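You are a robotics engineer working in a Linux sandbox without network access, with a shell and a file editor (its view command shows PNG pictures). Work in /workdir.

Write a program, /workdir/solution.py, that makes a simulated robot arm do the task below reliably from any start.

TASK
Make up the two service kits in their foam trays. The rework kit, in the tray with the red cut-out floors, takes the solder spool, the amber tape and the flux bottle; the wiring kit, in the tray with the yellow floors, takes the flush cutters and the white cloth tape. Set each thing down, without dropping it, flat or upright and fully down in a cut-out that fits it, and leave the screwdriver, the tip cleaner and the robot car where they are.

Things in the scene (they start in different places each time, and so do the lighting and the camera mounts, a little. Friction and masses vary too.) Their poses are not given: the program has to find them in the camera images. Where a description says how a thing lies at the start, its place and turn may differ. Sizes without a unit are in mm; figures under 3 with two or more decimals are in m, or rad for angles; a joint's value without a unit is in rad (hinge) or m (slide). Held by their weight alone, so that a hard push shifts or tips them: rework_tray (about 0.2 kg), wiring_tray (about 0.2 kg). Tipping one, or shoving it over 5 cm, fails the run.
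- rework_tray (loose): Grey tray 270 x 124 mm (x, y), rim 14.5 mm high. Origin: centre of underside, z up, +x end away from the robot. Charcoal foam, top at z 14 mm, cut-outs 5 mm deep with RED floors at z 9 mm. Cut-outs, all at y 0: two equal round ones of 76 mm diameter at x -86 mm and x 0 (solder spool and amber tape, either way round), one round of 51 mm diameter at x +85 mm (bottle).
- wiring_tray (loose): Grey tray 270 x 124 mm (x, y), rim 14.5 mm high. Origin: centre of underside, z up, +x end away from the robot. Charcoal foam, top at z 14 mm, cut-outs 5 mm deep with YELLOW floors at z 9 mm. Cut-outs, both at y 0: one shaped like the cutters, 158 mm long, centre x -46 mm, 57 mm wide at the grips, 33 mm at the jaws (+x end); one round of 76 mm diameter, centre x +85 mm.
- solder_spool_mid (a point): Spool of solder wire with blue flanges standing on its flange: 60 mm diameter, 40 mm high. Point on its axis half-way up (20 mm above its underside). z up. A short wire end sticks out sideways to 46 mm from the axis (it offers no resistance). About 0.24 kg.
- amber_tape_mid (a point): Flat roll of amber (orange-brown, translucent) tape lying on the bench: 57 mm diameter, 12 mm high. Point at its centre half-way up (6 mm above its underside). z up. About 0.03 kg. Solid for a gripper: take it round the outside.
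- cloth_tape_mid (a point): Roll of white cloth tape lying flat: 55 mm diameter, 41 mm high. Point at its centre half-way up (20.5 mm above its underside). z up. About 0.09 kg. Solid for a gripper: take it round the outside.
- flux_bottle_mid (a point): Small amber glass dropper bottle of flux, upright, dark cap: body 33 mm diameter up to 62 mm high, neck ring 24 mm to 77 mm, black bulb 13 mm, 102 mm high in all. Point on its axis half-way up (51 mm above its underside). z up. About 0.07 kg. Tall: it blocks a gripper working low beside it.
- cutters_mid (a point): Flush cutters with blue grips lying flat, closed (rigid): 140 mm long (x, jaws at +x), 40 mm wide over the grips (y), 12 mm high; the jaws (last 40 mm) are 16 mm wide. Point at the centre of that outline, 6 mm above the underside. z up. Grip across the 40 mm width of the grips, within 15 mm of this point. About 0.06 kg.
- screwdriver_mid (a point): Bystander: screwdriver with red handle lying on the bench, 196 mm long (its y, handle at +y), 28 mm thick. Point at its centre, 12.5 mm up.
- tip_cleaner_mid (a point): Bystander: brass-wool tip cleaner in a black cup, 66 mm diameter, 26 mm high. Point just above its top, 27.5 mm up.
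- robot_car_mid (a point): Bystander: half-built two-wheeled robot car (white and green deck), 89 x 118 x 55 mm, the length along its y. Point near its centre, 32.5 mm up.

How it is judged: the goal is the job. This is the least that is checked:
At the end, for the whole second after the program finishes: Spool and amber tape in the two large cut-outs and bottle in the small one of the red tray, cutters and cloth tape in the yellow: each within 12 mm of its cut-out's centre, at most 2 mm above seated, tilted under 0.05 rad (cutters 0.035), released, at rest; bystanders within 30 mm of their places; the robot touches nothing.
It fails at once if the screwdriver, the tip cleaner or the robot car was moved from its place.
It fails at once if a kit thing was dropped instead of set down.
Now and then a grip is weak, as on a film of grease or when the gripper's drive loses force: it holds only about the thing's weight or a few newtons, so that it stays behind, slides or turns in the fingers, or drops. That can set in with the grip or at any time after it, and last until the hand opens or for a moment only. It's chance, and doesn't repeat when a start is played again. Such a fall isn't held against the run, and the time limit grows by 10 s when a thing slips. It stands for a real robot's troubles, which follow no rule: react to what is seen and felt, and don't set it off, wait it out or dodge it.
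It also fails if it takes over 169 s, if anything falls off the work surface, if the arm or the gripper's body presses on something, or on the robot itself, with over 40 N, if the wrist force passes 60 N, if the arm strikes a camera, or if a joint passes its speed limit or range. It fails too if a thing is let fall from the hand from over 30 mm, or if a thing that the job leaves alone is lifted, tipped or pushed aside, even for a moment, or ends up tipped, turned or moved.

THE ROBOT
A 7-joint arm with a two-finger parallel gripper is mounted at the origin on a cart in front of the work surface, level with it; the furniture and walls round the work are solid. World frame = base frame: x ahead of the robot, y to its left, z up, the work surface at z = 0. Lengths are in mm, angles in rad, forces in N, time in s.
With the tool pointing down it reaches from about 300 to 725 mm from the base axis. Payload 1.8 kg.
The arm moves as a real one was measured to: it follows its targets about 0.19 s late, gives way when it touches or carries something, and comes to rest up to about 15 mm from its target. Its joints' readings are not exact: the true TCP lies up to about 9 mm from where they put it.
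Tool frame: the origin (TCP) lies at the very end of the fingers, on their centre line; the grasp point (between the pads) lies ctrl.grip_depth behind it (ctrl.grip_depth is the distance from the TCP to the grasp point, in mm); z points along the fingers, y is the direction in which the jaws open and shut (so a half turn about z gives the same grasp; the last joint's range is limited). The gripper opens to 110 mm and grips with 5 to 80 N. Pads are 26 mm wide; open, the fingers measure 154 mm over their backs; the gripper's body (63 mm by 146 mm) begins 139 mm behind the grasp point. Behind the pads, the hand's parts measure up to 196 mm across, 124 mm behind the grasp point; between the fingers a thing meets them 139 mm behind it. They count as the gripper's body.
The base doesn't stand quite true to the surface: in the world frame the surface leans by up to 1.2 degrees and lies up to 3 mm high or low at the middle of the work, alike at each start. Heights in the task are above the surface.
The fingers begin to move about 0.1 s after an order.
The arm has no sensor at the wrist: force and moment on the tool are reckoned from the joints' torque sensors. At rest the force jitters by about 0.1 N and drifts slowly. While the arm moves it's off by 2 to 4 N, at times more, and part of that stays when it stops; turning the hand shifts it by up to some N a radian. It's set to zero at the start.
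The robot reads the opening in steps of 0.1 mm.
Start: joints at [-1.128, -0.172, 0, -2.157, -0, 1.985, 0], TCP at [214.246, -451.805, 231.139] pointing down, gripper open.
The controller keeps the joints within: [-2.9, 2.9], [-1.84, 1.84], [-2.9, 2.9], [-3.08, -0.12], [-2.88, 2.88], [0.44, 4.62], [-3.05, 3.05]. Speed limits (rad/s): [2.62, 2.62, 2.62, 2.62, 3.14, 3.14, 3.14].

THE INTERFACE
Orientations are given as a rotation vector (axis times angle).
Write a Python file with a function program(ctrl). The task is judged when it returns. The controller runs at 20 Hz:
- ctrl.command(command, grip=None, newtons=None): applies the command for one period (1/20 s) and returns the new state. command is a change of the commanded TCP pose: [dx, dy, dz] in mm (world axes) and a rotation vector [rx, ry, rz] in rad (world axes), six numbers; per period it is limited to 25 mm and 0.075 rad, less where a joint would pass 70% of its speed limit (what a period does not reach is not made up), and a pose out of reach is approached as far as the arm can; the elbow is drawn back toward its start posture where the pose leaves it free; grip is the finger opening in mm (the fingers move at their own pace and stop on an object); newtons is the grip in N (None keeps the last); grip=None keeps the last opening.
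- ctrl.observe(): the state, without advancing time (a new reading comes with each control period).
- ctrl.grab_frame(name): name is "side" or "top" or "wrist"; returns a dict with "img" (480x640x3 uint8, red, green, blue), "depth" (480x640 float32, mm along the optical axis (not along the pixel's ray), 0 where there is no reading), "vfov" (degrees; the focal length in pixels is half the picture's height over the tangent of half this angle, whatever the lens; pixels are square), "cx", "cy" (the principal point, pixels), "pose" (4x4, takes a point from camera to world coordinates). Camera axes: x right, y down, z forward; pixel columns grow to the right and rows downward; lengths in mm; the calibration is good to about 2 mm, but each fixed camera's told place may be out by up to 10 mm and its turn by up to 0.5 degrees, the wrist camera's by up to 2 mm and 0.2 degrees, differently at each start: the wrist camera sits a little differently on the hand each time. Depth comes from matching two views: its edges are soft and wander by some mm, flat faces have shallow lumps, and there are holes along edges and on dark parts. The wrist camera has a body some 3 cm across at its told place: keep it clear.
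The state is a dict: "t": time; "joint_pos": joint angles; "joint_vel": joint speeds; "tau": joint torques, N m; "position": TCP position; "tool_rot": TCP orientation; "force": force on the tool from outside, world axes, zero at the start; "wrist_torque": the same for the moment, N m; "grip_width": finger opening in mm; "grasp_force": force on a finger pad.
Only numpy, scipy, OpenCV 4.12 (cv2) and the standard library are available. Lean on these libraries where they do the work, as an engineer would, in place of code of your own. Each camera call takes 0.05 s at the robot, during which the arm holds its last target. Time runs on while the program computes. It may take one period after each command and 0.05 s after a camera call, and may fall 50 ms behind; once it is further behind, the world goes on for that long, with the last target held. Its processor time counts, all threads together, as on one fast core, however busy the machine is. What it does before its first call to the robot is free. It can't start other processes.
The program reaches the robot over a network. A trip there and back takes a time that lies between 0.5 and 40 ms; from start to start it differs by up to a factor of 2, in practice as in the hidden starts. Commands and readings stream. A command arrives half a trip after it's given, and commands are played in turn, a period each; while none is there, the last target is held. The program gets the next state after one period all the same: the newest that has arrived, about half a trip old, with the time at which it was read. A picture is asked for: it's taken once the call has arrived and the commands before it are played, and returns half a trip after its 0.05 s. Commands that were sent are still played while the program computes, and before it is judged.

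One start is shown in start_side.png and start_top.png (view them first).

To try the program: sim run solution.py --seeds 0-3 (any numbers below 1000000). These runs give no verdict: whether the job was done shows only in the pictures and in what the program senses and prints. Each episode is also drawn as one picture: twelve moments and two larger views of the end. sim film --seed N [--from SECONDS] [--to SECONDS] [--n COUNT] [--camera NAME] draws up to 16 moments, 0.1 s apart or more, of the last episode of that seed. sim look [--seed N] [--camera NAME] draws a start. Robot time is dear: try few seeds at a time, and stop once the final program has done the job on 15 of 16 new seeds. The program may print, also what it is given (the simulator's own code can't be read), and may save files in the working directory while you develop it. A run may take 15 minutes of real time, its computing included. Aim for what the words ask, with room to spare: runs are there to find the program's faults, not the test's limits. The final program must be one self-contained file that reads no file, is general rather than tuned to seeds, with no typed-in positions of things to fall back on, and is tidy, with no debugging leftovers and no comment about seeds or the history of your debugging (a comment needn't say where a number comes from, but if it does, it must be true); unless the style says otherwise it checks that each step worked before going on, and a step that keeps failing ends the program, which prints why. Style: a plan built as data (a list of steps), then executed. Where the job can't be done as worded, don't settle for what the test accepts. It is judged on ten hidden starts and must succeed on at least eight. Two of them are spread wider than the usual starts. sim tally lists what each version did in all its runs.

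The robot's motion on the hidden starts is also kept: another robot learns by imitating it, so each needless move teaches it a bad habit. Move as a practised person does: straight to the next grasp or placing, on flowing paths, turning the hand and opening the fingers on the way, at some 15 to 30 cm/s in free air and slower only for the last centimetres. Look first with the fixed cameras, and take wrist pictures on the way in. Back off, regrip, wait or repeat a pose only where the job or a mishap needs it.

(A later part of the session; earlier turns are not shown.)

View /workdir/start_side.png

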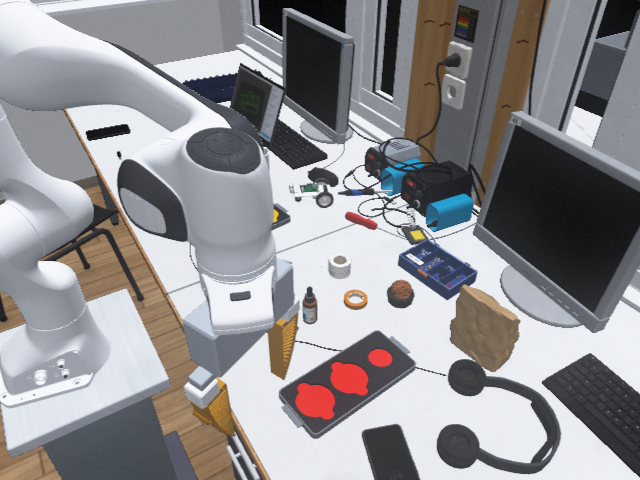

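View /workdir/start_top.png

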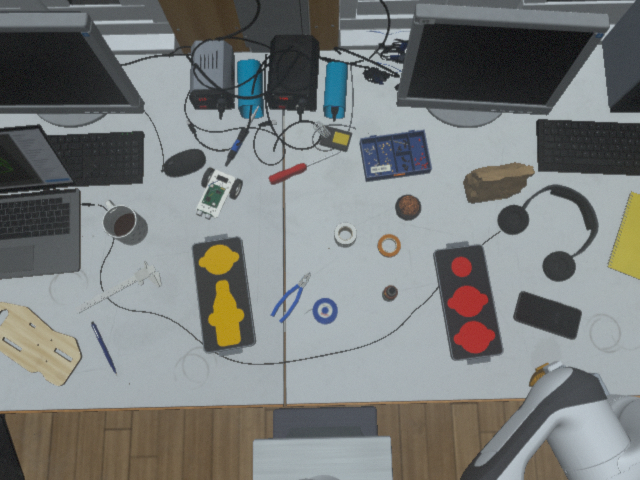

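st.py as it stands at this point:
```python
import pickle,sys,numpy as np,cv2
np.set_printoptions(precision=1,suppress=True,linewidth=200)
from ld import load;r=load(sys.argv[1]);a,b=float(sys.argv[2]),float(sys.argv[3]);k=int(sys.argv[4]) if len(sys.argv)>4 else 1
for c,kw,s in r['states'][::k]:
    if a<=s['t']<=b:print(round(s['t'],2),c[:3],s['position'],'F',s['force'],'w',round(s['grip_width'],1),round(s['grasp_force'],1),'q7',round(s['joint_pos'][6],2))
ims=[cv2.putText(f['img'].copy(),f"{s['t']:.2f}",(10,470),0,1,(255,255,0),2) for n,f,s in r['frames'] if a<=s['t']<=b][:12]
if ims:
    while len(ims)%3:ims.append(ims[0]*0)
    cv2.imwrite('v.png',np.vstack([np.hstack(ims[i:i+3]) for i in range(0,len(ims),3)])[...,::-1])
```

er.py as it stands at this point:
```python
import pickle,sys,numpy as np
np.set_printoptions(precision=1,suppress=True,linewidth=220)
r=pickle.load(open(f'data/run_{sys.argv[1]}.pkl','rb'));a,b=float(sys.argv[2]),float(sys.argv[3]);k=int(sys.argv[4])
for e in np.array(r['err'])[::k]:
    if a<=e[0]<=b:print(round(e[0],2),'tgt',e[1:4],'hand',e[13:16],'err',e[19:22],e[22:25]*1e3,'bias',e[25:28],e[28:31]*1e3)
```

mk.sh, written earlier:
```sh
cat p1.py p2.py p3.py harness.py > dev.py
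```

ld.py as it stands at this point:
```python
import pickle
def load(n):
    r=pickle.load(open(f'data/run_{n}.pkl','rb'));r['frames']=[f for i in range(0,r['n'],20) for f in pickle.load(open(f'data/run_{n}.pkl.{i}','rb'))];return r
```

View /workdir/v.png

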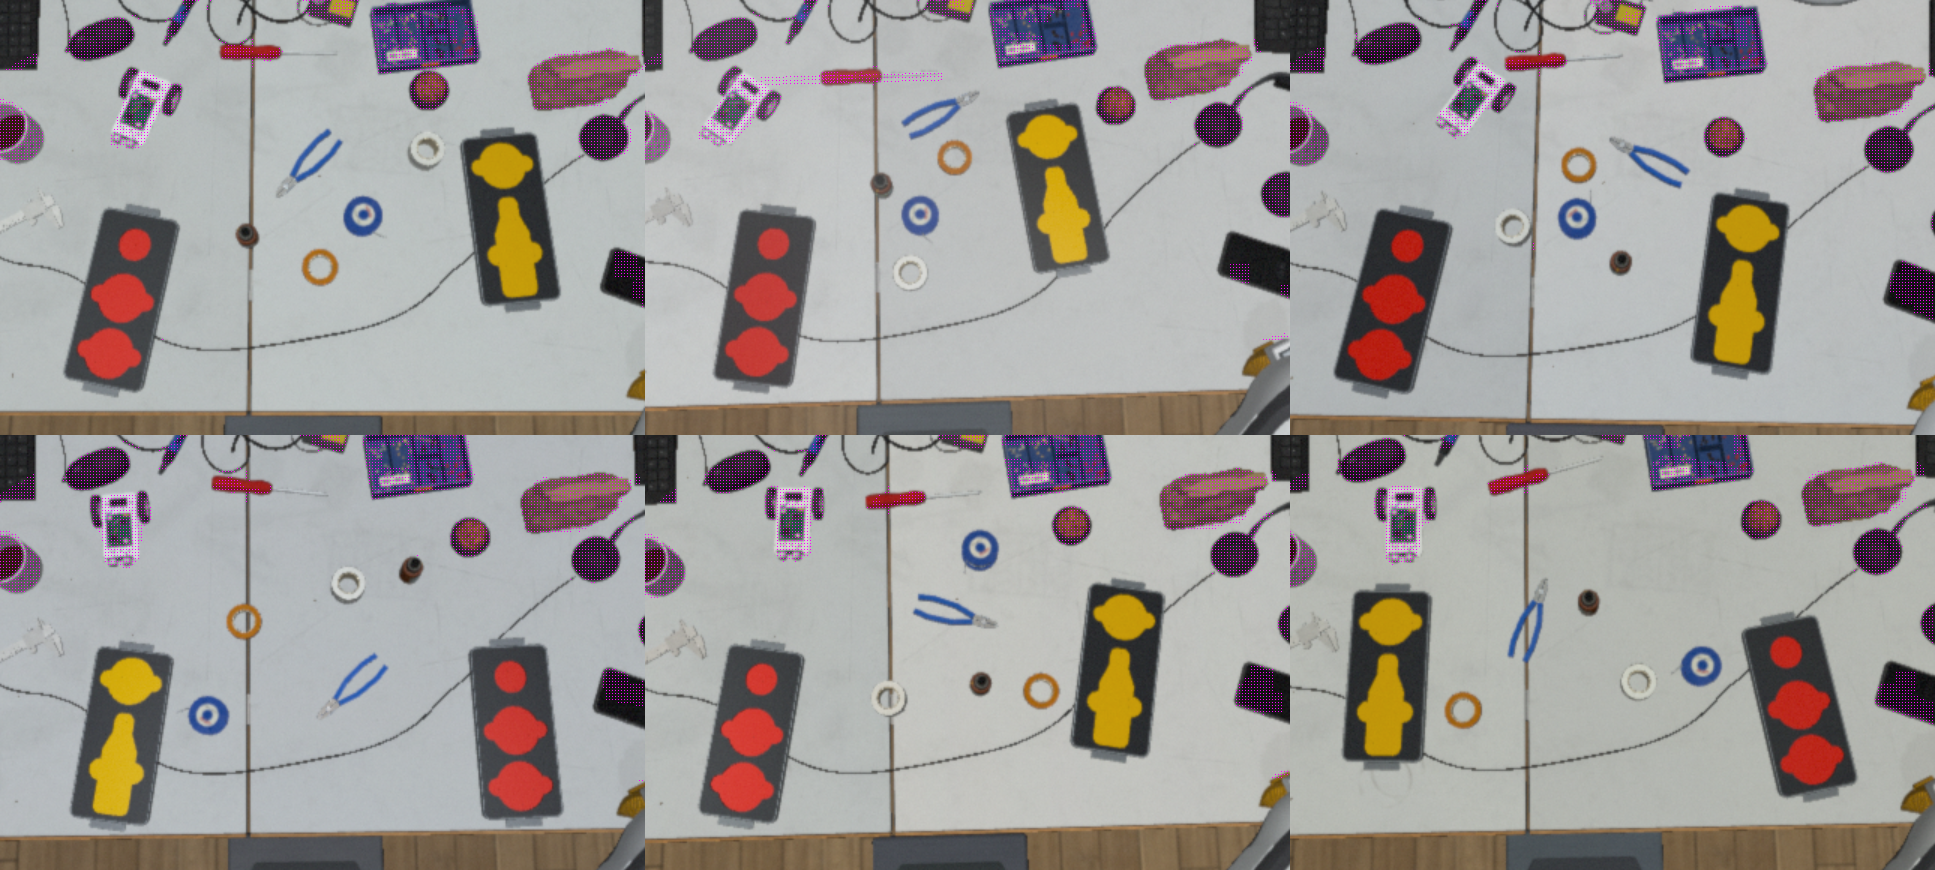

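```bash
cd /workdir; rm -f data/run_12* data/run_13*; sh mk.sh; sim run dev.py --seeds 6-11 > o.txt; grep -vE 'STEP|  ?[0-9.]+ (held|tray|at grasp|sight|gripped|released)|printed' o.txt
```

```text
seed 6: ran (30.77 s, 0.43 s of it while the program computed)
  peaks (forces smoothed over 0.04 s; joint_speed as a share of its limit): {'wrist_N': 4.56, 'joint_speed': 0.27}
    Both kits are made up.
      2.73 wait [ 8.72 -0.59  1.43  0.   -0.01  0.01]
      5.93 wait [ 6.85  6.16 -3.49  0.   -0.01  0.01]
      6.70 DOWN flux bottle [0.64 0.11 2.02] 0.008 [-7.01  2.17] -1.223 [-0.07  0.04  2.21 -0.   -0.    0.  ]
     12.17 DOWN solder spool [-0.72  0.52  0.4 ] 0.01 [-5.96  0.71] 0.929 [-0.36  0.12  1.08 -0.   -0.   -0.  ]
     16.51 DOWN amber tape [2.43 2.92 2.01] 0.004 [-5.2   2.11] -0.107 [ 2.51  2.49  2.44 -0.   -0.   -0.  ]
     22.58 DOWN cloth tape [-0.65  0.55  0.32] 0.01 [-8.15  0.6 ] -1.871 [-1.05 -0.01  0.92 -0.    0.   -0.  ]
     24.88 wait [ 8.03  3.31 -4.4   0.02 -0.   -0.  ]
     28.10 DOWN cutters [-1.17 -0.2   0.9 ] 0.008 [-7.74  1.23] -0.225 [ 0.05 -0.3   1.26 -0.    0.   -0.  ]
    data/run_1883.pkl
seed 7: ran (40.88 s, 0.65 s of it while the program computed)
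  peaks (forces smoothed over 0.04 s; joint_speed as a share of its limit): {'wrist_N': 3.95, 'joint_speed': 0.51}
    22.9 s: the grip on the cloth tape is weak; trying again.
    26.1 s: the grip on the cloth tape is weak; trying again.
    Both kits are made up.
      5.87 DOWN solder spool [-1.2  -2.22  0.39] 0.008 [-5.04  0.65] 0.854 [-1.05 -1.96  1.15  0.   -0.   -0.  ]
     11.42 wait [-0.97  8.79 -4.46  0.01 -0.    0.01]
     12.33 DOWN cutters [0.59 0.7  0.51] 0.014 [-8.08  0.78] -0.304 [ 0.27  0.39  1.09  0.    0.   -0.  ]
     18.78 DOWN flux bottle [ 0.77 -1.31 -0.4 ] 0.005 [-6.15 -0.32] 2.235 [ 0.65 -1.68  0.14 -0.   -0.   -0.  ]
     21.58 wait [ 8.82 -2.83  0.77  0.   -0.    0.01]
     23.98 search 1623 1047.0 [541.37  -8.95  -0.6 ] 0.017 1.0
     27.25 search 1699 1048.0 [540.13  -9.29  -0.49] 0.004 1.0
     31.04 wait [ 4.47  6.71 -1.08  0.02 -0.01  0.01]
     31.81 DOWN cloth tape [0.67 0.02 0.31] 0.002 [-8.33  0.37] 1.253 [ 0.59 -0.15  1.22  0.   -0.   -0.  ]
     38.11 DOWN amber tape [-1.18 -0.76  1.67] 0.002 [-7.6   1.74] -0.659 [-1.12  0.37  1.94 -0.   -0.   -0.  ]
    data/run_1884.pkl
seed 8: ran (33.98 s, 0.51 s of it while the program computed)
  peaks (forces smoothed over 0.04 s; joint_speed as a share of its limit): {'wrist_N': 3.98, 'joint_speed': 0.5}
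    Both kits are made up.
      2.71 wait [ 8.83  4.27 -0.92  0.01 -0.01  0.  ]
      6.49 wait [ 5.89  7.8  -2.75 -0.   -0.    0.  ]
      7.28 DOWN flux bottle [-1.03 -1.19  0.71] 0.017 [-6.2  1. ] -0.336 [-0.94 -0.35  1.7  -0.   -0.    0.  ]
      9.66 wait [ 4.91  7.03 -0.25 -0.   -0.   -0.01]
     13.12 DOWN solder spool [1.57 0.92 0.76] 0.003 [-5.    0.85] 0.057 [ 2.15  0.09  1.46 -0.    0.   -0.  ]
     17.89 wait [ 3.13  6.37 -4.18  0.01  0.   -0.01]
     18.77 DOWN amber tape [-0.42  1.3   1.07] 0.002 [-7.6   1.12] 0.067 [ 0.08  1.08  1.55  0.   -0.    0.  ]
     24.72 DOWN cloth tape [-0.72  0.56  0.75] 0.011 [-8.09  1.06] 1.166 [-0.9   0.41  1.41 -0.   -0.    0.  ]
     30.39 wait [ 2.46 -8.34 -4.62 -0.01 -0.   -0.01]
     31.32 DOWN cutters [-4.11  4.68 -0.25] 0.007 [-2.77 -0.11] 1.872 [-3.    3.69 -0.07 -0.    0.    0.  ]
    data/run_1885.pkl
seed 9: ran (31.84 s, 0.5 s of it while the program computed)
  peaks (forces smoothed over 0.04 s; joint_speed as a share of its limit): {'wrist_N': 3.16, 'joint_speed': 0.46}
    Both kits are made up.
      2.71 wait [ 6.78  7.77 -1.41  0.   -0.    0.  ]
      6.03 DOWN solder spool [ 0.07 -0.37  1.14] 0.006 [-6.48  1.32] 0.434 [-0.38 -0.34  1.84 -0.   -0.   -0.  ]
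      8.40 wait [ 7.72  3.57 -0.81  0.   -0.01 -0.  ]
     12.07 DOWN flux bottle [-0.57 -0.19  0.73] 0.005 [-7.13  0.82] -0.082 [-0.58 -0.4   1.39 -0.   -0.    0.  ]
     17.88 DOWN amber tape [-0.47  1.3   0.02] 0.004 [-7.62  0.14] 2.224 [ 0.1   0.62  0.85 -0.   -0.    0.  ]
     23.09 wait [ 2.52  7.39 -3.24  0.03 -0.01 -0.01]
     23.92 DOWN cutters [ 1.31  0.57 -0.22] 0.004 [-7.57 -0.1 ] 1.635 [0.62 1.42 0.57 0.01 0.   0.  ]
     25.62 wait [ 4.79 -9.46 -5.43  0.01  0.01 -0.  ]
     29.03 DOWN cloth tape [ 0.9   1.58 -0.38] 0.007 [-7.18 -0.19] 0.082 [ 1.15  1.77  0.61 -0.   -0.    0.  ]
    data/run_1887.pkl
seed 10: ran (33.2 s, 0.63 s of it while the program computed)
  peaks (forces smoothed over 0.04 s; joint_speed as a share of its limit): {'wrist_N': 3.66, 'joint_speed': 0.58}
    Both kits are made up.
      3.60 wait [ 8.5  -7.66  5.94 -0.02 -0.03  0.  ]
      6.92 DOWN cutters [2.6  1.01 0.36] 0.008 [-6.21  0.53] 0.658 [ 0.27  0.18  0.93  0.01 -0.    0.  ]
      9.13 wait [ 6.36  6.03 -0.63  0.02 -0.01  0.01]
     12.05 wait [ 5.27  7.39 -2.84 -0.01  0.    0.  ]
     12.82 DOWN flux bottle [-0.07  0.85  0.06] 0.012 [-6.89  0.27] 1.848 [ 0.22 -0.14  0.62  0.   -0.   -0.  ]
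     18.76 DOWN solder spool [-0.79 -0.    0.94] 0.008 [-6.12  1.17] -0.238 [-0.62  0.26  1.37  0.   -0.    0.  ]
     23.55 wait [-3.81 -6.09 -3.19  0.   -0.01 -0.01]
     24.32 DOWN cloth tape [ 2.54 -0.73 -0.69] 0.005 [-6.36 -0.55] 3.503 [ 2.33  0.15  0.09  0.   -0.   -0.  ]
     26.08 wait [ 6.31 -5.08 -0.49  0.01 -0.01  0.01]
     30.46 DOWN amber tape [ 0.45 -0.28  0.02] 0.004 [-8.47  0.12] 1.531 [ 0.26  0.49  0.77  0.   -0.    0.01]
    data/run_1924.pkl
seed 11: ran (34.11 s, 0.66 s of it while the program computed)
  peaks (forces smoothed over 0.04 s; joint_speed as a share of its limit): {'wrist_N': 4.24, 'joint_speed': 0.31}
    Both kits are made up.
      2.83 wait [ 8.33 -4.81  7.92  0.   -0.01  0.  ]
      6.22 wait [ 6.35  7.29 -4.05  0.    0.    0.02]
      6.99 DOWN flux bottle [-0.16 -0.57  0.59] 0.011 [-7.08  0.77] -0.82 [-0.72 -0.68  1.72 -0.   -0.    0.  ]
     13.66 DOWN amber tape [-1.9  -0.18  0.47] 0.01 [-7.09  0.77] -0.528 [-0.96  0.16  1.41 -0.    0.    0.  ]
     19.56 DOWN cloth tape [-0.42  0.68  0.78] 0.005 [-8.2   0.91] 0.206 [-1.05  0.68  1.48 -0.   -0.    0.  ]
     25.05 DOWN cutters [1.35 0.07 0.13] 0.006 [-7.65  0.24] -2.172 [ 0.41  0.12  0.87 -0.01  0.   -0.  ]
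     30.18 wait [ 1.66  6.94 -3.49  0.    0.01  0.  ]
     31.40 DOWN solder spool [0.76 0.69 0.54] 0.001 [-5.84  0.56] 1.443 [1.2  1.52 1.66 0.   0.   0.  ]
    data/run_1932.pkl
seed 6 drawn, picture: /workdir/pics/film_27_6.png
seed 7 drawn, picture: /workdir/pics/film_27_7.png
seed 8 drawn, picture: /workdir/pics/film_27_8.png
seed 9 drawn, picture: /workdir/pics/film_27_9.png
seed 10 drawn, picture: /workdir/pics/film_27_10.png
seed 11 drawn, picture: /workdir/pics/film_27_11.png
6 run
```

```bash
cd /workdir; python3 st.py 1884 22.3 26.5 2 | cut -c1-110; python3 er.py 1885 29.6 31.4 1; sed -n '/seed 8: ran/,/seed 9: ran/p' o.txt | tail -22; cat > tr.py <<'E'
import pickle,sys,numpy as np,cv2
ims=[]
for n in sys.argv[1:]:
    r=pickle.load(open(f'data/run_{n}.pkl','rb'));S=[s for _,_,s in r['states']];t=np.array([s['t'] for s in S]);p=np.array([s['position'] for s in S]);w=np.array([s['grip_width'] for s in S])
    v=np.r_[0,np.linalg.norm(np.diff(p,axis=0),axis=1)/np.diff(t)];im=np.full((400,1800,3),255,'u1');im[390-300]=200;im[390-150]=200;im[390]=200;k=1790/t[-1]
    for y,c in((v,(255,0,0)),(p[:,2]*1.5,(0,0,255)),(w,(0,160,0))):cv2.polylines(im,[np.c_[t*k,390-y].astype('i4')],0,c)
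    ims.append(im)
cv2.imwrite('v.png',np.vstack(ims))
E
python3 tr.py 1883 1885 1884
```

View /workdir/v.png

```text
22.3 [ 0.1  0.4 -0.1] [543.9 -11.8  17. ] F [-2.3  0.9  1.3] w 77.0 0.0 q7 0.07
22.4 [-0.   0.5 -0.3] [543.9 -11.8  15.3] F [-1.5  0.9  2.1] w 77.0 0.0 q7 0.07
22.5 [ 0.2  0.3 -0.2] [543.9 -12.1  15. ] F [-1.6  1.   2.3] w 77.0 0.0 q7 0.07
22.6 [-0.1  0.2  0. ] [544.1 -12.4  15.1] F [-2.   1.6  1.9] w 77.0 0.0 q7 0.07
22.7 [-0.1  0.1  0.1] [544.5 -12.8  15.4] F [-0.9  3.5  1.1] w 57.1 1.0 q7 0.07
22.8 [ 0.6 -0.1  2.4] [544.7 -13.   15.4] F [-1.1  1.8  0.9] w 51.3 40.0 q7 0.07
22.9 [-3.6 -0.6  7.2] [544.8 -13.   15.5] F [-1.4  1.9  0.3] w 51.3 40.0 q7 0.07
23.0 [ -5.4  -0.3 -15.8] [545.8 -13.2  16.1] F [-2.3  1.7  0.2] w 53.4 4.4 q7 0.07
23.17 [0.3 0.1 0.1] [546.8 -13.6  18.8] F [-2.3  1.7 -0.3] w 53.2 3.9 q7 0.07
23.27 [ 1.6  0.1 -1. ] [547.3 -13.6  19.3] F [-1.9  1.5 -1.3] w 53.2 3.9 q7 0.06
23.37 [ 0.6  0.2 -0.4] [547.4 -13.7  19.4] F [-2.5  1.3 -1.5] w 53.2 3.9 q7 0.06
23.47 [ 0.1  0.  -0. ] [547.3 -13.7  19.3] F [-3.   1.5 -1.5] w 53.2 3.9 q7 0.06
23.63 [-0.8  0.1 -1.7] [547.3 -13.6  19.3] F [-2.8  1.4 -1.8] w 53.2 3.9 q7 0.06
23.73 [ 0.  0. -0.] [547.3 -13.6  19.3] F [-2.   1.4 -1.9] w 58.1 0.0 q7 0.06
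23.83 [ 0.  0. -0.] [547.3 -13.6  19.2] F [-2.   1.3 -2. ] w 70.5 0.0 q7 0.06
23.93 [ 0.  0. -0.] [547.3 -13.6  19.2] F [-2.   1.4 -2.3] w 75.9 0.0 q7 0.06
24.14 [-0.2 -0.   0.4] [547.2 -13.6  19.2] F [-2.4  1.3 -2.5] w 77.0 0.0 q7 0.06
24.24 [-2.3 -0.2  4.9] [547.2 -13.6  19.1] F [-2.4  1.4 -2.4] w 77.0 0.0 q7 0.06
24.34 [1.1 0.1 7.5] [547.4 -13.6  19.5] F [-2.6  1.4 -2.8] w 77.0 0.0 q7 0.06
24.51 [-2.   1.3  7. ] [549.1 -13.8  29. ] F [-2.7 -0.3 -2.7] w 77.0 0.0 q7 0.05
24.61 [ 0.2 -0.2  3.7] [551.5 -13.7  43.4] F [-2.8  2.2 -1.6] w 77.0 0.0 q7 0.05
24.71 [-0.5 -0.3 -1.9] [551.2 -13.   57.7] F [-2.5 -0.5  0.6] w 77.0 0.0 q7 0.03
24.81 [ 2.2  0.3 -8. ] [550.1 -12.5  68.1] F [-2.3  1.3  0.8] w 77.0 0.0 q7 -0.0
24.98 [-0.2 -5.3 -8.1] [548.6 -12.5  67.6] F [-0.7  0.4  4. ] w 77.0 0.0 q7 -0.05
25.07 [ 0.6 -0.2 -5.6] [549.2 -12.8  57.7] F [-4.5  0.6  3.7] w 77.0 0.0 q7 -0.05
25.18 [ 0.7 -0.1 -2.9] [550.3 -13.8  44.7] F [-0.7  1.3 -0.1] w 77.0 0.0 q7 -0.05
25.27 [ 0.1 -0.1 -1.8] [551.  -14.7  31.8] F [-2.6  1.9  1.1] w 77.0 0.0 q7 -0.05
25.38 [-0.4 -0.1 -1.2] [551.6 -15.   21.8] F [-1.8  1.9  2.6] w 77.0 0.0 q7 -0.05
25.48 [-0.5 -0.1 -0.6] [552.3 -15.1  15.9] F [-2.3  0.4  3.7] w 77.0 0.0 q7 -0.05
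25.57 [-0.6  0.1  0.1] [552.5 -15.   13.4] F [-2.9  0.6  4.4] w 77.0 0.0 q7 -0.05
25.68 [-0.6  0.3 -0.2] [552.2 -15.1  12.7] F [-2.8  0.4  3.3] w 77.0 0.0 q7 -0.05
25.77 [-0.1  0.4 -0.1] [551.9 -15.1  12.5] F [-3.   0.3  2.9] w 77.0 0.0 q7 -0.05
25.88 [-0.   0.3 -0. ] [551.4 -15.2  12.1] F [-2.3  0.9  2.1] w 57.1 0.4 q7 -0.05
25.98 [0.5 0.2 2.3] [551.4 -15.3  12.1] F [-2.9  1.2  3.2] w 50.7 40.0 q7 -0.05
26.07 [-4.4  0.1  8. ] [551.4 -15.3  12. ] F [-3.   1.2  3.3] w 50.7 40.0 q7 -0.05
26.18 [ -5.5  -1.5 -15.7] [551.7 -15.3  12.6] F [-3.5  1.3 -0. ] w 52.1 15.8 q7 -0.05
26.33 [ 1.   0.2 -0.8] [550.6 -15.5  16.5] F [-2.7  2.3 -1.7] w 52.1 15.5 q7 -0.05
26.43 [ 6.2  0.4 -5.2] [550.2 -15.7  18. ] F [-2.3  2.  -1.4] w 52.1 15.5 q7 -0.05
29.61 tgt [ 463.4 -239.5   92.6] hand [ 490.8 -204.    92.2] err [-1.8  5.5  0.4] [-12.    5.9   2.8] bias [-1.8 -6.3 -2.8] [  5.  -15.5  -9.7]
29.66 tgt [ 455.6 -247.5   92.8] hand [ 482.9 -212.6   92.7] err [-1.9  5.   0.7] [-12.    4.1   3.5] bias [-1.8 -6.3 -2.8] [  5.  -15.5  -9.7]
29.71 tgt [ 447.8 -255.5   93. ] hand [ 475.  -221.    93.1] err [-1.9  4.6  0.9] [-12.    2.8   4.1] bias [-1.8 -6.3 -2.8] [  4.9 -15.5  -9.6]
29.76 tgt [ 440.1 -263.5   93.2] hand [ 467.1 -229.1   93.4] err [-2.   4.5  0.9] [-12.    2.1   4.7] bias [-1.8 -6.3 -2.8] [  4.9 -15.5  -9.6]
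29.81 tgt [ 432.3 -271.5   93.4] hand [ 459.3 -237.1   93.6] err [-2.   4.5  1. ] [-11.9   1.6   5.3] bias [-1.8 -6.3 -2.8] [  4.8 -15.5  -9.6]
29.86 tgt [ 424.5 -279.5   93.6] hand [ 451.5 -245.    93.8] err [-2.1  4.6  0.9] [-11.9   1.3   5.7] bias [-1.8 -6.2 -2.8] [  4.7 -15.5  -9.6]
29.91 tgt [ 416.7 -287.6   93.8] hand [ 443.7 -252.9   93.9] err [-2.1  4.7  0.8] [-11.8   1.    6.1] bias [-1.8 -6.2 -2.8] [  4.7 -15.5  -9.5]
29.96 tgt [ 405.  -299.6   93.2] hand [ 435.9 -260.8   94.1] err [1.8 8.9 0.7] [16.   0.1  6.4] bias [-1.8 -6.2 -2.7] [  4.8 -15.5  -9.5]
30.09 tgt [ 393.9 -310.4   89.3] hand [ 413.9 -283.2   94.1] err [-8.  -1.   0.7] [-40.9   1.7   7.4] bias [-1.9 -6.2 -2.7] [  4.6 -15.5  -9.5]
30.14 tgt [ 385.6 -318.6   84. ] hand [ 405.1 -292.    93.9] err [-6.2  0.9  1.2] [-2.8  0.8  7.3] bias [-1.9 -6.2 -2.7] [  4.6 -15.4  -9.4]
30.19 tgt [ 379.4 -324.9   77.8] hand [ 397.6 -299.2   93.3] err [-4.9  2.6  2.4] [26.3  1.7  6.3] bias [-1.9 -6.2 -2.7] [  4.7 -15.4  -9.4]
30.24 tgt [ 374.9 -329.6   70.8] hand [ 391.2 -304.8   91.6] err [-4.   4.3  3.5] [35.5  3.5  5.9] bias [-2.  -6.1 -2.7] [  5.  -15.4  -9.3]
30.29 tgt [ 371.9 -333.    63.6] hand [ 385.6 -309.4   88.6] err [-3.3  6.1  4.3] [30.6  4.7  5.6] bias [-2.  -6.1 -2.7] [  5.2 -15.4  -9.3]
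30.34 tgt [ 370.  -335.1   56.6] hand [ 380.6 -313.4   84.2] err [-2.8  7.6  4.7] [19.3  5.1  5.4] bias [-2.  -6.  -2.6] [  5.4 -15.3  -9.3]
30.39 tgt [ 369.1 -336.2   50.3] hand [ 376.3 -317.3   78.4] err [-2.5  8.4  4.5] [9.4 4.7 6.4] bias [-2.  -5.9 -2.6] [  5.5 -15.3  -9.2]
30.44 tgt [ 368.9 -336.7   44.7] hand [ 373.1 -320.9   71.7] err [-0.8 10.1  7.2] [13.7  4.3  7.9] bias [-2.  -5.8 -2.5] [  5.7 -15.2  -9.1]
30.58 tgt [ 368.6 -335.8   41.6] hand [ 368.9 -327.1   52.3] err [-2.2  7.  -3.3] [-12.8   5.5   8.4] bias [-2.1 -5.6 -2.6] [  5.2 -15.   -8.8]
30.62 tgt [ 368.4 -335.2   38.2] hand [ 368.  -328.5   45.9] err [-1.7  6.9 -3.4] [-12.    4.    8.9] bias [-2.2 -5.2 -2.8] [  4.6 -14.8  -8.4]
30.68 tgt [ 368.4 -335.    35.1] hand [ 367.5 -329.1   40.9] err [-1.6  6.5 -4.3] [-14.3   2.6  10. ] bias [-2.3 -4.9 -3. ] [  3.8 -14.7  -7.8]
30.72 tgt [ 368.3 -334.8   32.8] hand [ 367.4 -328.8   37.5] err [-1.3  6.7 -4.6] [-13.1   2.2   9.6] bias [-2.4 -4.5 -3.1] [  3.1 -14.6  -7.3]
30.78 tgt [ 368.3 -334.7   31.2] hand [ 367.3 -328.2   35.1] err [-1.3  7.1 -4.3] [-10.7   2.2   8. ] bias [-2.4 -4.  -3.2] [  2.4 -14.5  -6.8]
30.82 tgt [ 368.3 -334.7   29.9] hand [ 367.  -327.9   33.2] err [-1.5  7.2 -3.6] [-8.8  2.4  6.3] bias [-2.6 -3.5 -3.4] [  1.8 -14.3  -6.4]
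30.88 tgt [ 368.3 -334.7   28.7] hand [ 366.6 -328.    31.7] err [-1.8  6.9 -2.9] [-7.3  3.   5.1] bias [-2.7 -2.9 -3.5] [  1.3 -14.   -6. ]
30.92 tgt [ 368.3 -334.7   27.4] hand [ 366.1 -328.4   30.6] err [-2.2  6.4 -2.2] [-6.3  3.7  4.3] bias [-2.9 -2.4 -3.5] [  0.9 -13.7  -5.7]
30.98 tgt [ 368.3 -334.7   26.1] hand [ 365.7 -329.    29.7] err [-2.7  5.8 -1.5] [-5.6  4.3  3.8] bias [-3.2 -1.9 -3.6] [  0.5 -13.3  -5.5]
31.02 tgt [ 368.3 -334.7   24.9] hand [ 365.2 -329.5   28.9] err [-3.1  5.2 -0.9] [-5.1  4.7  3.4] bias [-3.5 -1.5 -3.6] [  0.1 -12.8  -5.2]
31.08 tgt [ 368.3 -334.8   24. ] hand [ 364.8 -329.9   28. ] err [-3.5  4.8 -0.4] [-4.7  4.9  3. ] bias [-3.8 -1.2 -3.6] [ -0.3 -12.3  -5. ]
31.12 tgt [ 368.3 -334.8   23.4] hand [ 364.5 -330.2   27. ] err [-3.8  4.5 -0.1] [-4.4  4.9  2.7] bias [-4.2 -0.8 -3.6] [ -0.7 -11.9  -4.7]
31.18 tgt [ 368.3 -334.8   23.2] hand [ 364.3 -330.4   26. ] err [-4.   4.3  0. ] [-4.   4.8  2.4] bias [-4.7 -0.4 -3.6] [ -1.  -11.4  -4.5]
31.22 tgt [ 368.3 -334.8   23.1] hand [ 364.3 -330.6   25. ] err [-4.   4.2  0. ] [-3.5  4.7  2.3] bias [-5.1  0.1 -3.6] [ -1.4 -10.9  -4.3]
31.28 tgt [ 368.3 -334.8   23.1] hand [ 364.4 -330.6   24.1] err [-3.9  4.1 -0.1] [-3.1  4.3  2. ] bias [-5.6  0.6 -3.6] [ -1.7 -10.4  -4.1]
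31.32 tgt [ 368.3 -334.8   23.1] hand [ 364.6 -330.8   23.5] err [-3.7  4.  -0.2] [-2.7  3.9  1.8] bias [-5.9  1.  -3.6] [ -1.9 -10.1  -3.9]
     24.72 DOWN cloth tape [-0.72  0.56  0.75] 0.011 [-8.09  1.06] 1.166 [-0.9   0.41  1.41 -0.   -0.    0.  ]
     25.00 released [-1.43 -0.61 -0.71] 0.007 1.0 [-7.44 -0.51]
     25.00 STEP pick cutters
     26.93 sight cutters [ 0.67  0.23 -0.55] 0.005 0.968
     27.21 sight cutters [ 2.11  1.28 -0.7 ] 0.009 1.0
     27.88 at grasp [-0.07 -2.74  1.01  0.01 -0.01 -0.  ]
     28.13 gripped 34.776 39.769 [ 0.14 -0.92  0.94  0.01 -0.01 -0.  ]
     28.13 STEP carry cutters
     28.73 held [-2.28 -0.14  0.68] [-0. -0.] 0.949
     28.73 tray None
     29.96 held [0.05 0.48 0.15] [0.   0.01] 0.968
     29.96 tray [-0.45  1.76  0.  ]
     30.39 wait [ 2.46 -8.34 -4.62 -0.01 -0.   -0.01]
     30.44 held [ 0.3  -0.89 -0.16] [ 0.   -0.01] 0.917
     30.44 tray [-1.03  2.14  0.  ]
     31.23 STEP release cutters
     31.32 held [ 0.53  0.85 -0.16] [ 0. -0.] 1.0
     31.32 DOWN cutters [-4.11  4.68 -0.25] 0.007 [-2.77 -0.11] 1.872 [-3.    3.69 -0.07 -0.    0.    0.  ]
     31.60 released [-1.74  2.52 -0.45] 0.007 0.992 [-5.94 -0.32]
     31.60 STEP withdraw None
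    data/run_1885.pkl
seed 9: ran (31.84 s, 0.5 s of it while the program computed)
```

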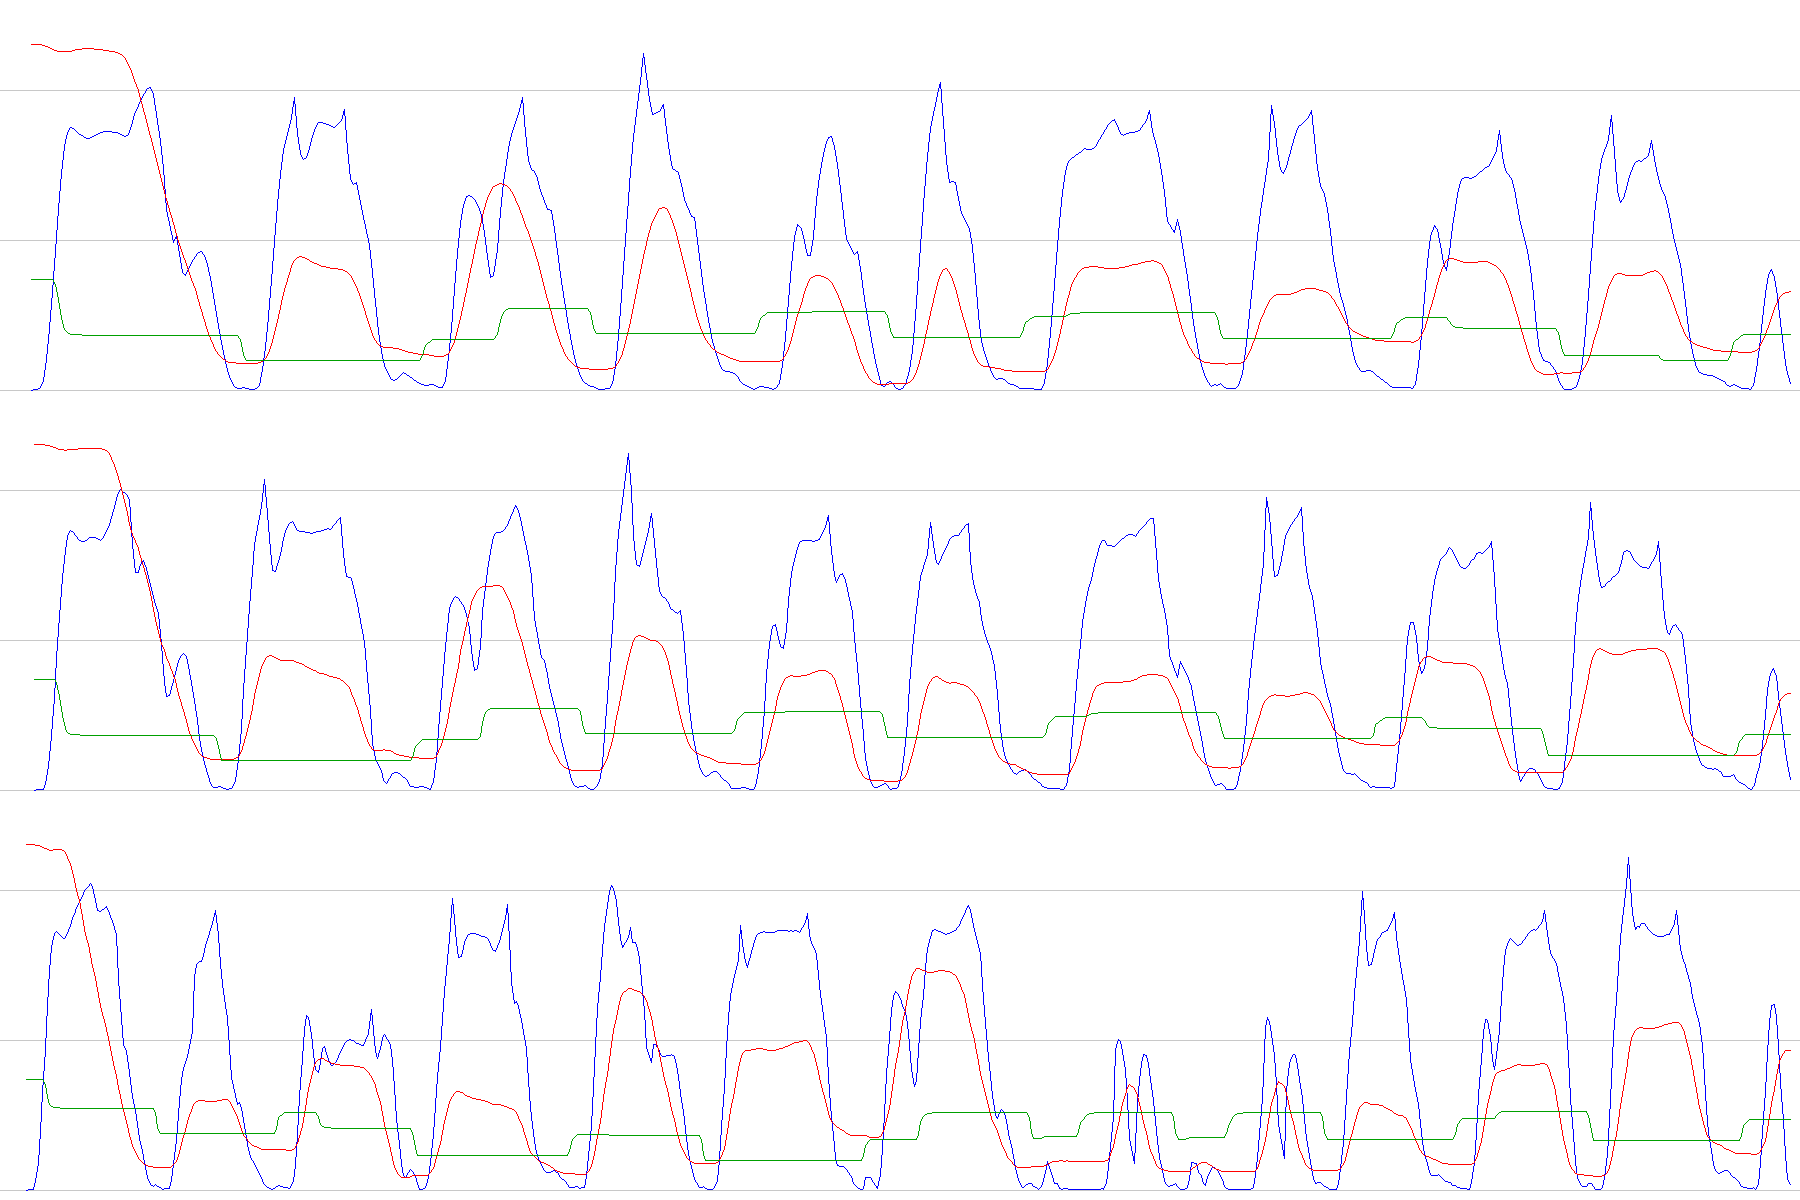

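```bash
cd /workdir; python3 st.py 1883 25.4 28.5 1 | cut -c1-110 | awk 'NR%3==0 || (NR>20&&NR<36)'; cat > bi.py <<'E'
import pickle,sys,numpy as np
np.set_printoptions(precision=2,suppress=True,linewidth=200)
A=[];B=[];Cc=[]
for n in sys.argv[1:]:
    r=pickle.load(open(f'data/run_{n}.pkl','rb'));e=np.array(r['err'])
    ts=[t for t,a in r['logs'] if a[0] in('at grasp','DOWN')]
    for t0,t1 in zip(ts,ts[1:]):
        i=np.searchsorted(e[:,0],t0)+3;j=np.searchsorted(e[:,0],t1)-1
        A.append(e[i,25:31]);B.append(e[j-8,25:31]+e[j-8,19:25]);Cc.append(e[j,19:25])
A,B,Cc=[np.array(x)*[1,1,1,1e3,1e3,1e3] for x in(A,B,Cc)]
print('need mean',B.mean(0),'std',B.std(0),'std after prev',(B-A).std(0),'final err',Cc.mean(0),Cc.std(0),[np.corrcoef(A[:,k],B[:,k])[0,1].round(2) for k in range(6)])
E
python3 bi.py 1883 1884 1885 1887 1924 1932
```

View /workdir/v.png

```text
25.5 [ 0.   0.3 -0. ] [ 519.9 -105.3   11.2] F [-6.2 -4.4  0.8] w 57.2 0.0 q7 -1.39
25.65 [ 0.2 -0.1  2. ] [ 520.1 -105.3   11.3] F [-5.5 -3.4  0.7] w 34.6 39.8 q7 -1.39
25.8 [-2.  -1.   8.1] [ 520.3 -105.5   11.4] F [-5.6 -3.6 -0.5] w 34.6 39.8 q7 -1.39
25.95 [-5.4 -5.5  8. ] [ 520.2 -107.2   15.9] F [-6.6 -4.9 -2.1] w 34.6 39.8 q7 -1.39
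26.1 [-5.9 -8.2  3.4] [ 516.6 -115.2   34.1] F [-5.4 -2.8 -2.2] w 34.6 39.8 q7 -1.38
26.32 [-2.9 -4.3 -4.3] [ 499.4 -148.8   68. ] F [-5.6 -2.9  0.4] w 34.6 39.8 q7 -1.3
26.47 [ -4.3 -11.5   1.1] [ 483.  -178.8   77.4] F [-7.2 -1.7  1.2] w 34.6 39.8 q7 -1.25
26.52 [ -4.3 -10.6   0.6] [ 478.  -186.7   77.5] F [-5.8 -3.   1.2] w 34.6 39.8 q7 -1.21
26.57 [ -4.3 -10.3   0.4] [ 473.2 -195.    77.1] F [-5.  -1.5  0. ] w 34.6 39.8 q7 -1.18
26.62 [ -4.2 -10.2   0.3] [ 468.5 -203.9   76.6] F [-6.3 -1.6 -0.1] w 34.6 39.8 q7 -1.14
26.67 [ -4.3 -10.2   0.3] [ 463.8 -213.5   76.4] F [-5.1 -1.9 -1.3] w 34.6 39.8 q7 -1.09
26.72 [ -4.3 -10.2   0.2] [ 459.  -223.5   76.4] F [-4.  -2.3 -0.3] w 34.6 39.8 q7 -1.05
26.77 [ -3.  -11.    0.7] [ 454.  -233.7   76.4] F [-5.2 -0.9 -0.5] w 34.6 39.8 q7 -1.01
26.82 [ -1.7 -11.8  -1.1] [ 448.6 -243.8   76.4] F [-6.9 -0.3 -0.5] w 34.6 39.8 q7 -0.97
26.87 [ -7.  -23.3  -2.6] [ 443.1 -253.8   76.5] F [-4.8 -0.3 -1. ] w 34.6 39.8 q7 -0.94
26.98 [ -5.5 -14.8  -6.1] [ 431.7 -278.6   78.2] F [-4.2 -0.4 -1.4] w 34.6 39.8 q7 -0.87
27.03 [ 0.  -8.7 -5.1] [ 427.4 -290.2   79.1] F [-7.2 -3.2  1.4] w 34.6 39.8 q7 -0.85
27.08 [ -1.2 -11.9  -5.8] [ 423.5 -300.8   79.4] F [-6.5 -1.2  1.1] w 34.6 39.8 q7 -0.83
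27.13 [-2.  -6.8 -5.3] [ 419.7 -310.7   78.6] F [-4.8 -0.6  0.6] w 34.6 39.8 q7 -0.81
27.18 [-1.5 -4.2 -4.9] [ 416.  -319.8   76.5] F [-4.5 -1.5  2.3] w 30.3 41.3 q7 -0.78
27.23 [-0.8 -2.9 -4.3] [ 413.  -328.5   73.2] F [-5.7  0.6  1.7] w 29.6 41.2 q7 -0.75
27.28 [-0.3 -2.1 -3.4] [ 410.6 -336.2   68.7] F [-4.9 -1.3  1.4] w 29.6 41.2 q7 -0.73
27.5 [-6.6 -0.8 -0.3] [ 405.7 -353.8   44.4] F [-2.7 -0.1 -1.1] w 29.6 41.2 q7 -0.7
27.65 [-0.6 -0.1 -1.9] [ 404.5 -356.5   33. ] F [-3.8 -0.9  0.2] w 29.6 41.2 q7 -0.69
27.8 [-0.1  0.2 -1.2] [ 403.1 -358.4   29.7] F [-6.4  0.5  0.6] w 29.6 41.2 q7 -0.69
27.95 [0.1 0.2 0.1] [ 402.  -358.3   27.7] F [-5.6 -1.1  0.2] w 29.6 41.2 q7 -0.68
28.1 [-0.1  0.2 -0.2] [ 402.1 -357.    26.3] F [-5.5 -1.7  0.8] w 29.6 41.2 q7 -0.68
28.32 [-0.1  0.1  0.1] [ 402.3 -355.8   25.6] F [-5.  -0.9  1.1] w 34.5 4.6 q7 -0.68
need mean [-1.84 -1.49 -3.66 -2.42  1.26 -1.07] std [1.64 2.05 2.9  6.76 4.41 5.46] std after prev [1.86 2.31 3.04 7.5  4.5  6.69] final err [ 0.   -0.07 -0.06  0.15 -0.93  0.16] [1.45 1.3  1.5  4.33 2.13 3.07] [np.float64(0.1), np.float64(0.14), np.float64(-0.16), np.float64(-0.13), np.float64(0.2), np.float64(-0.09)]
```

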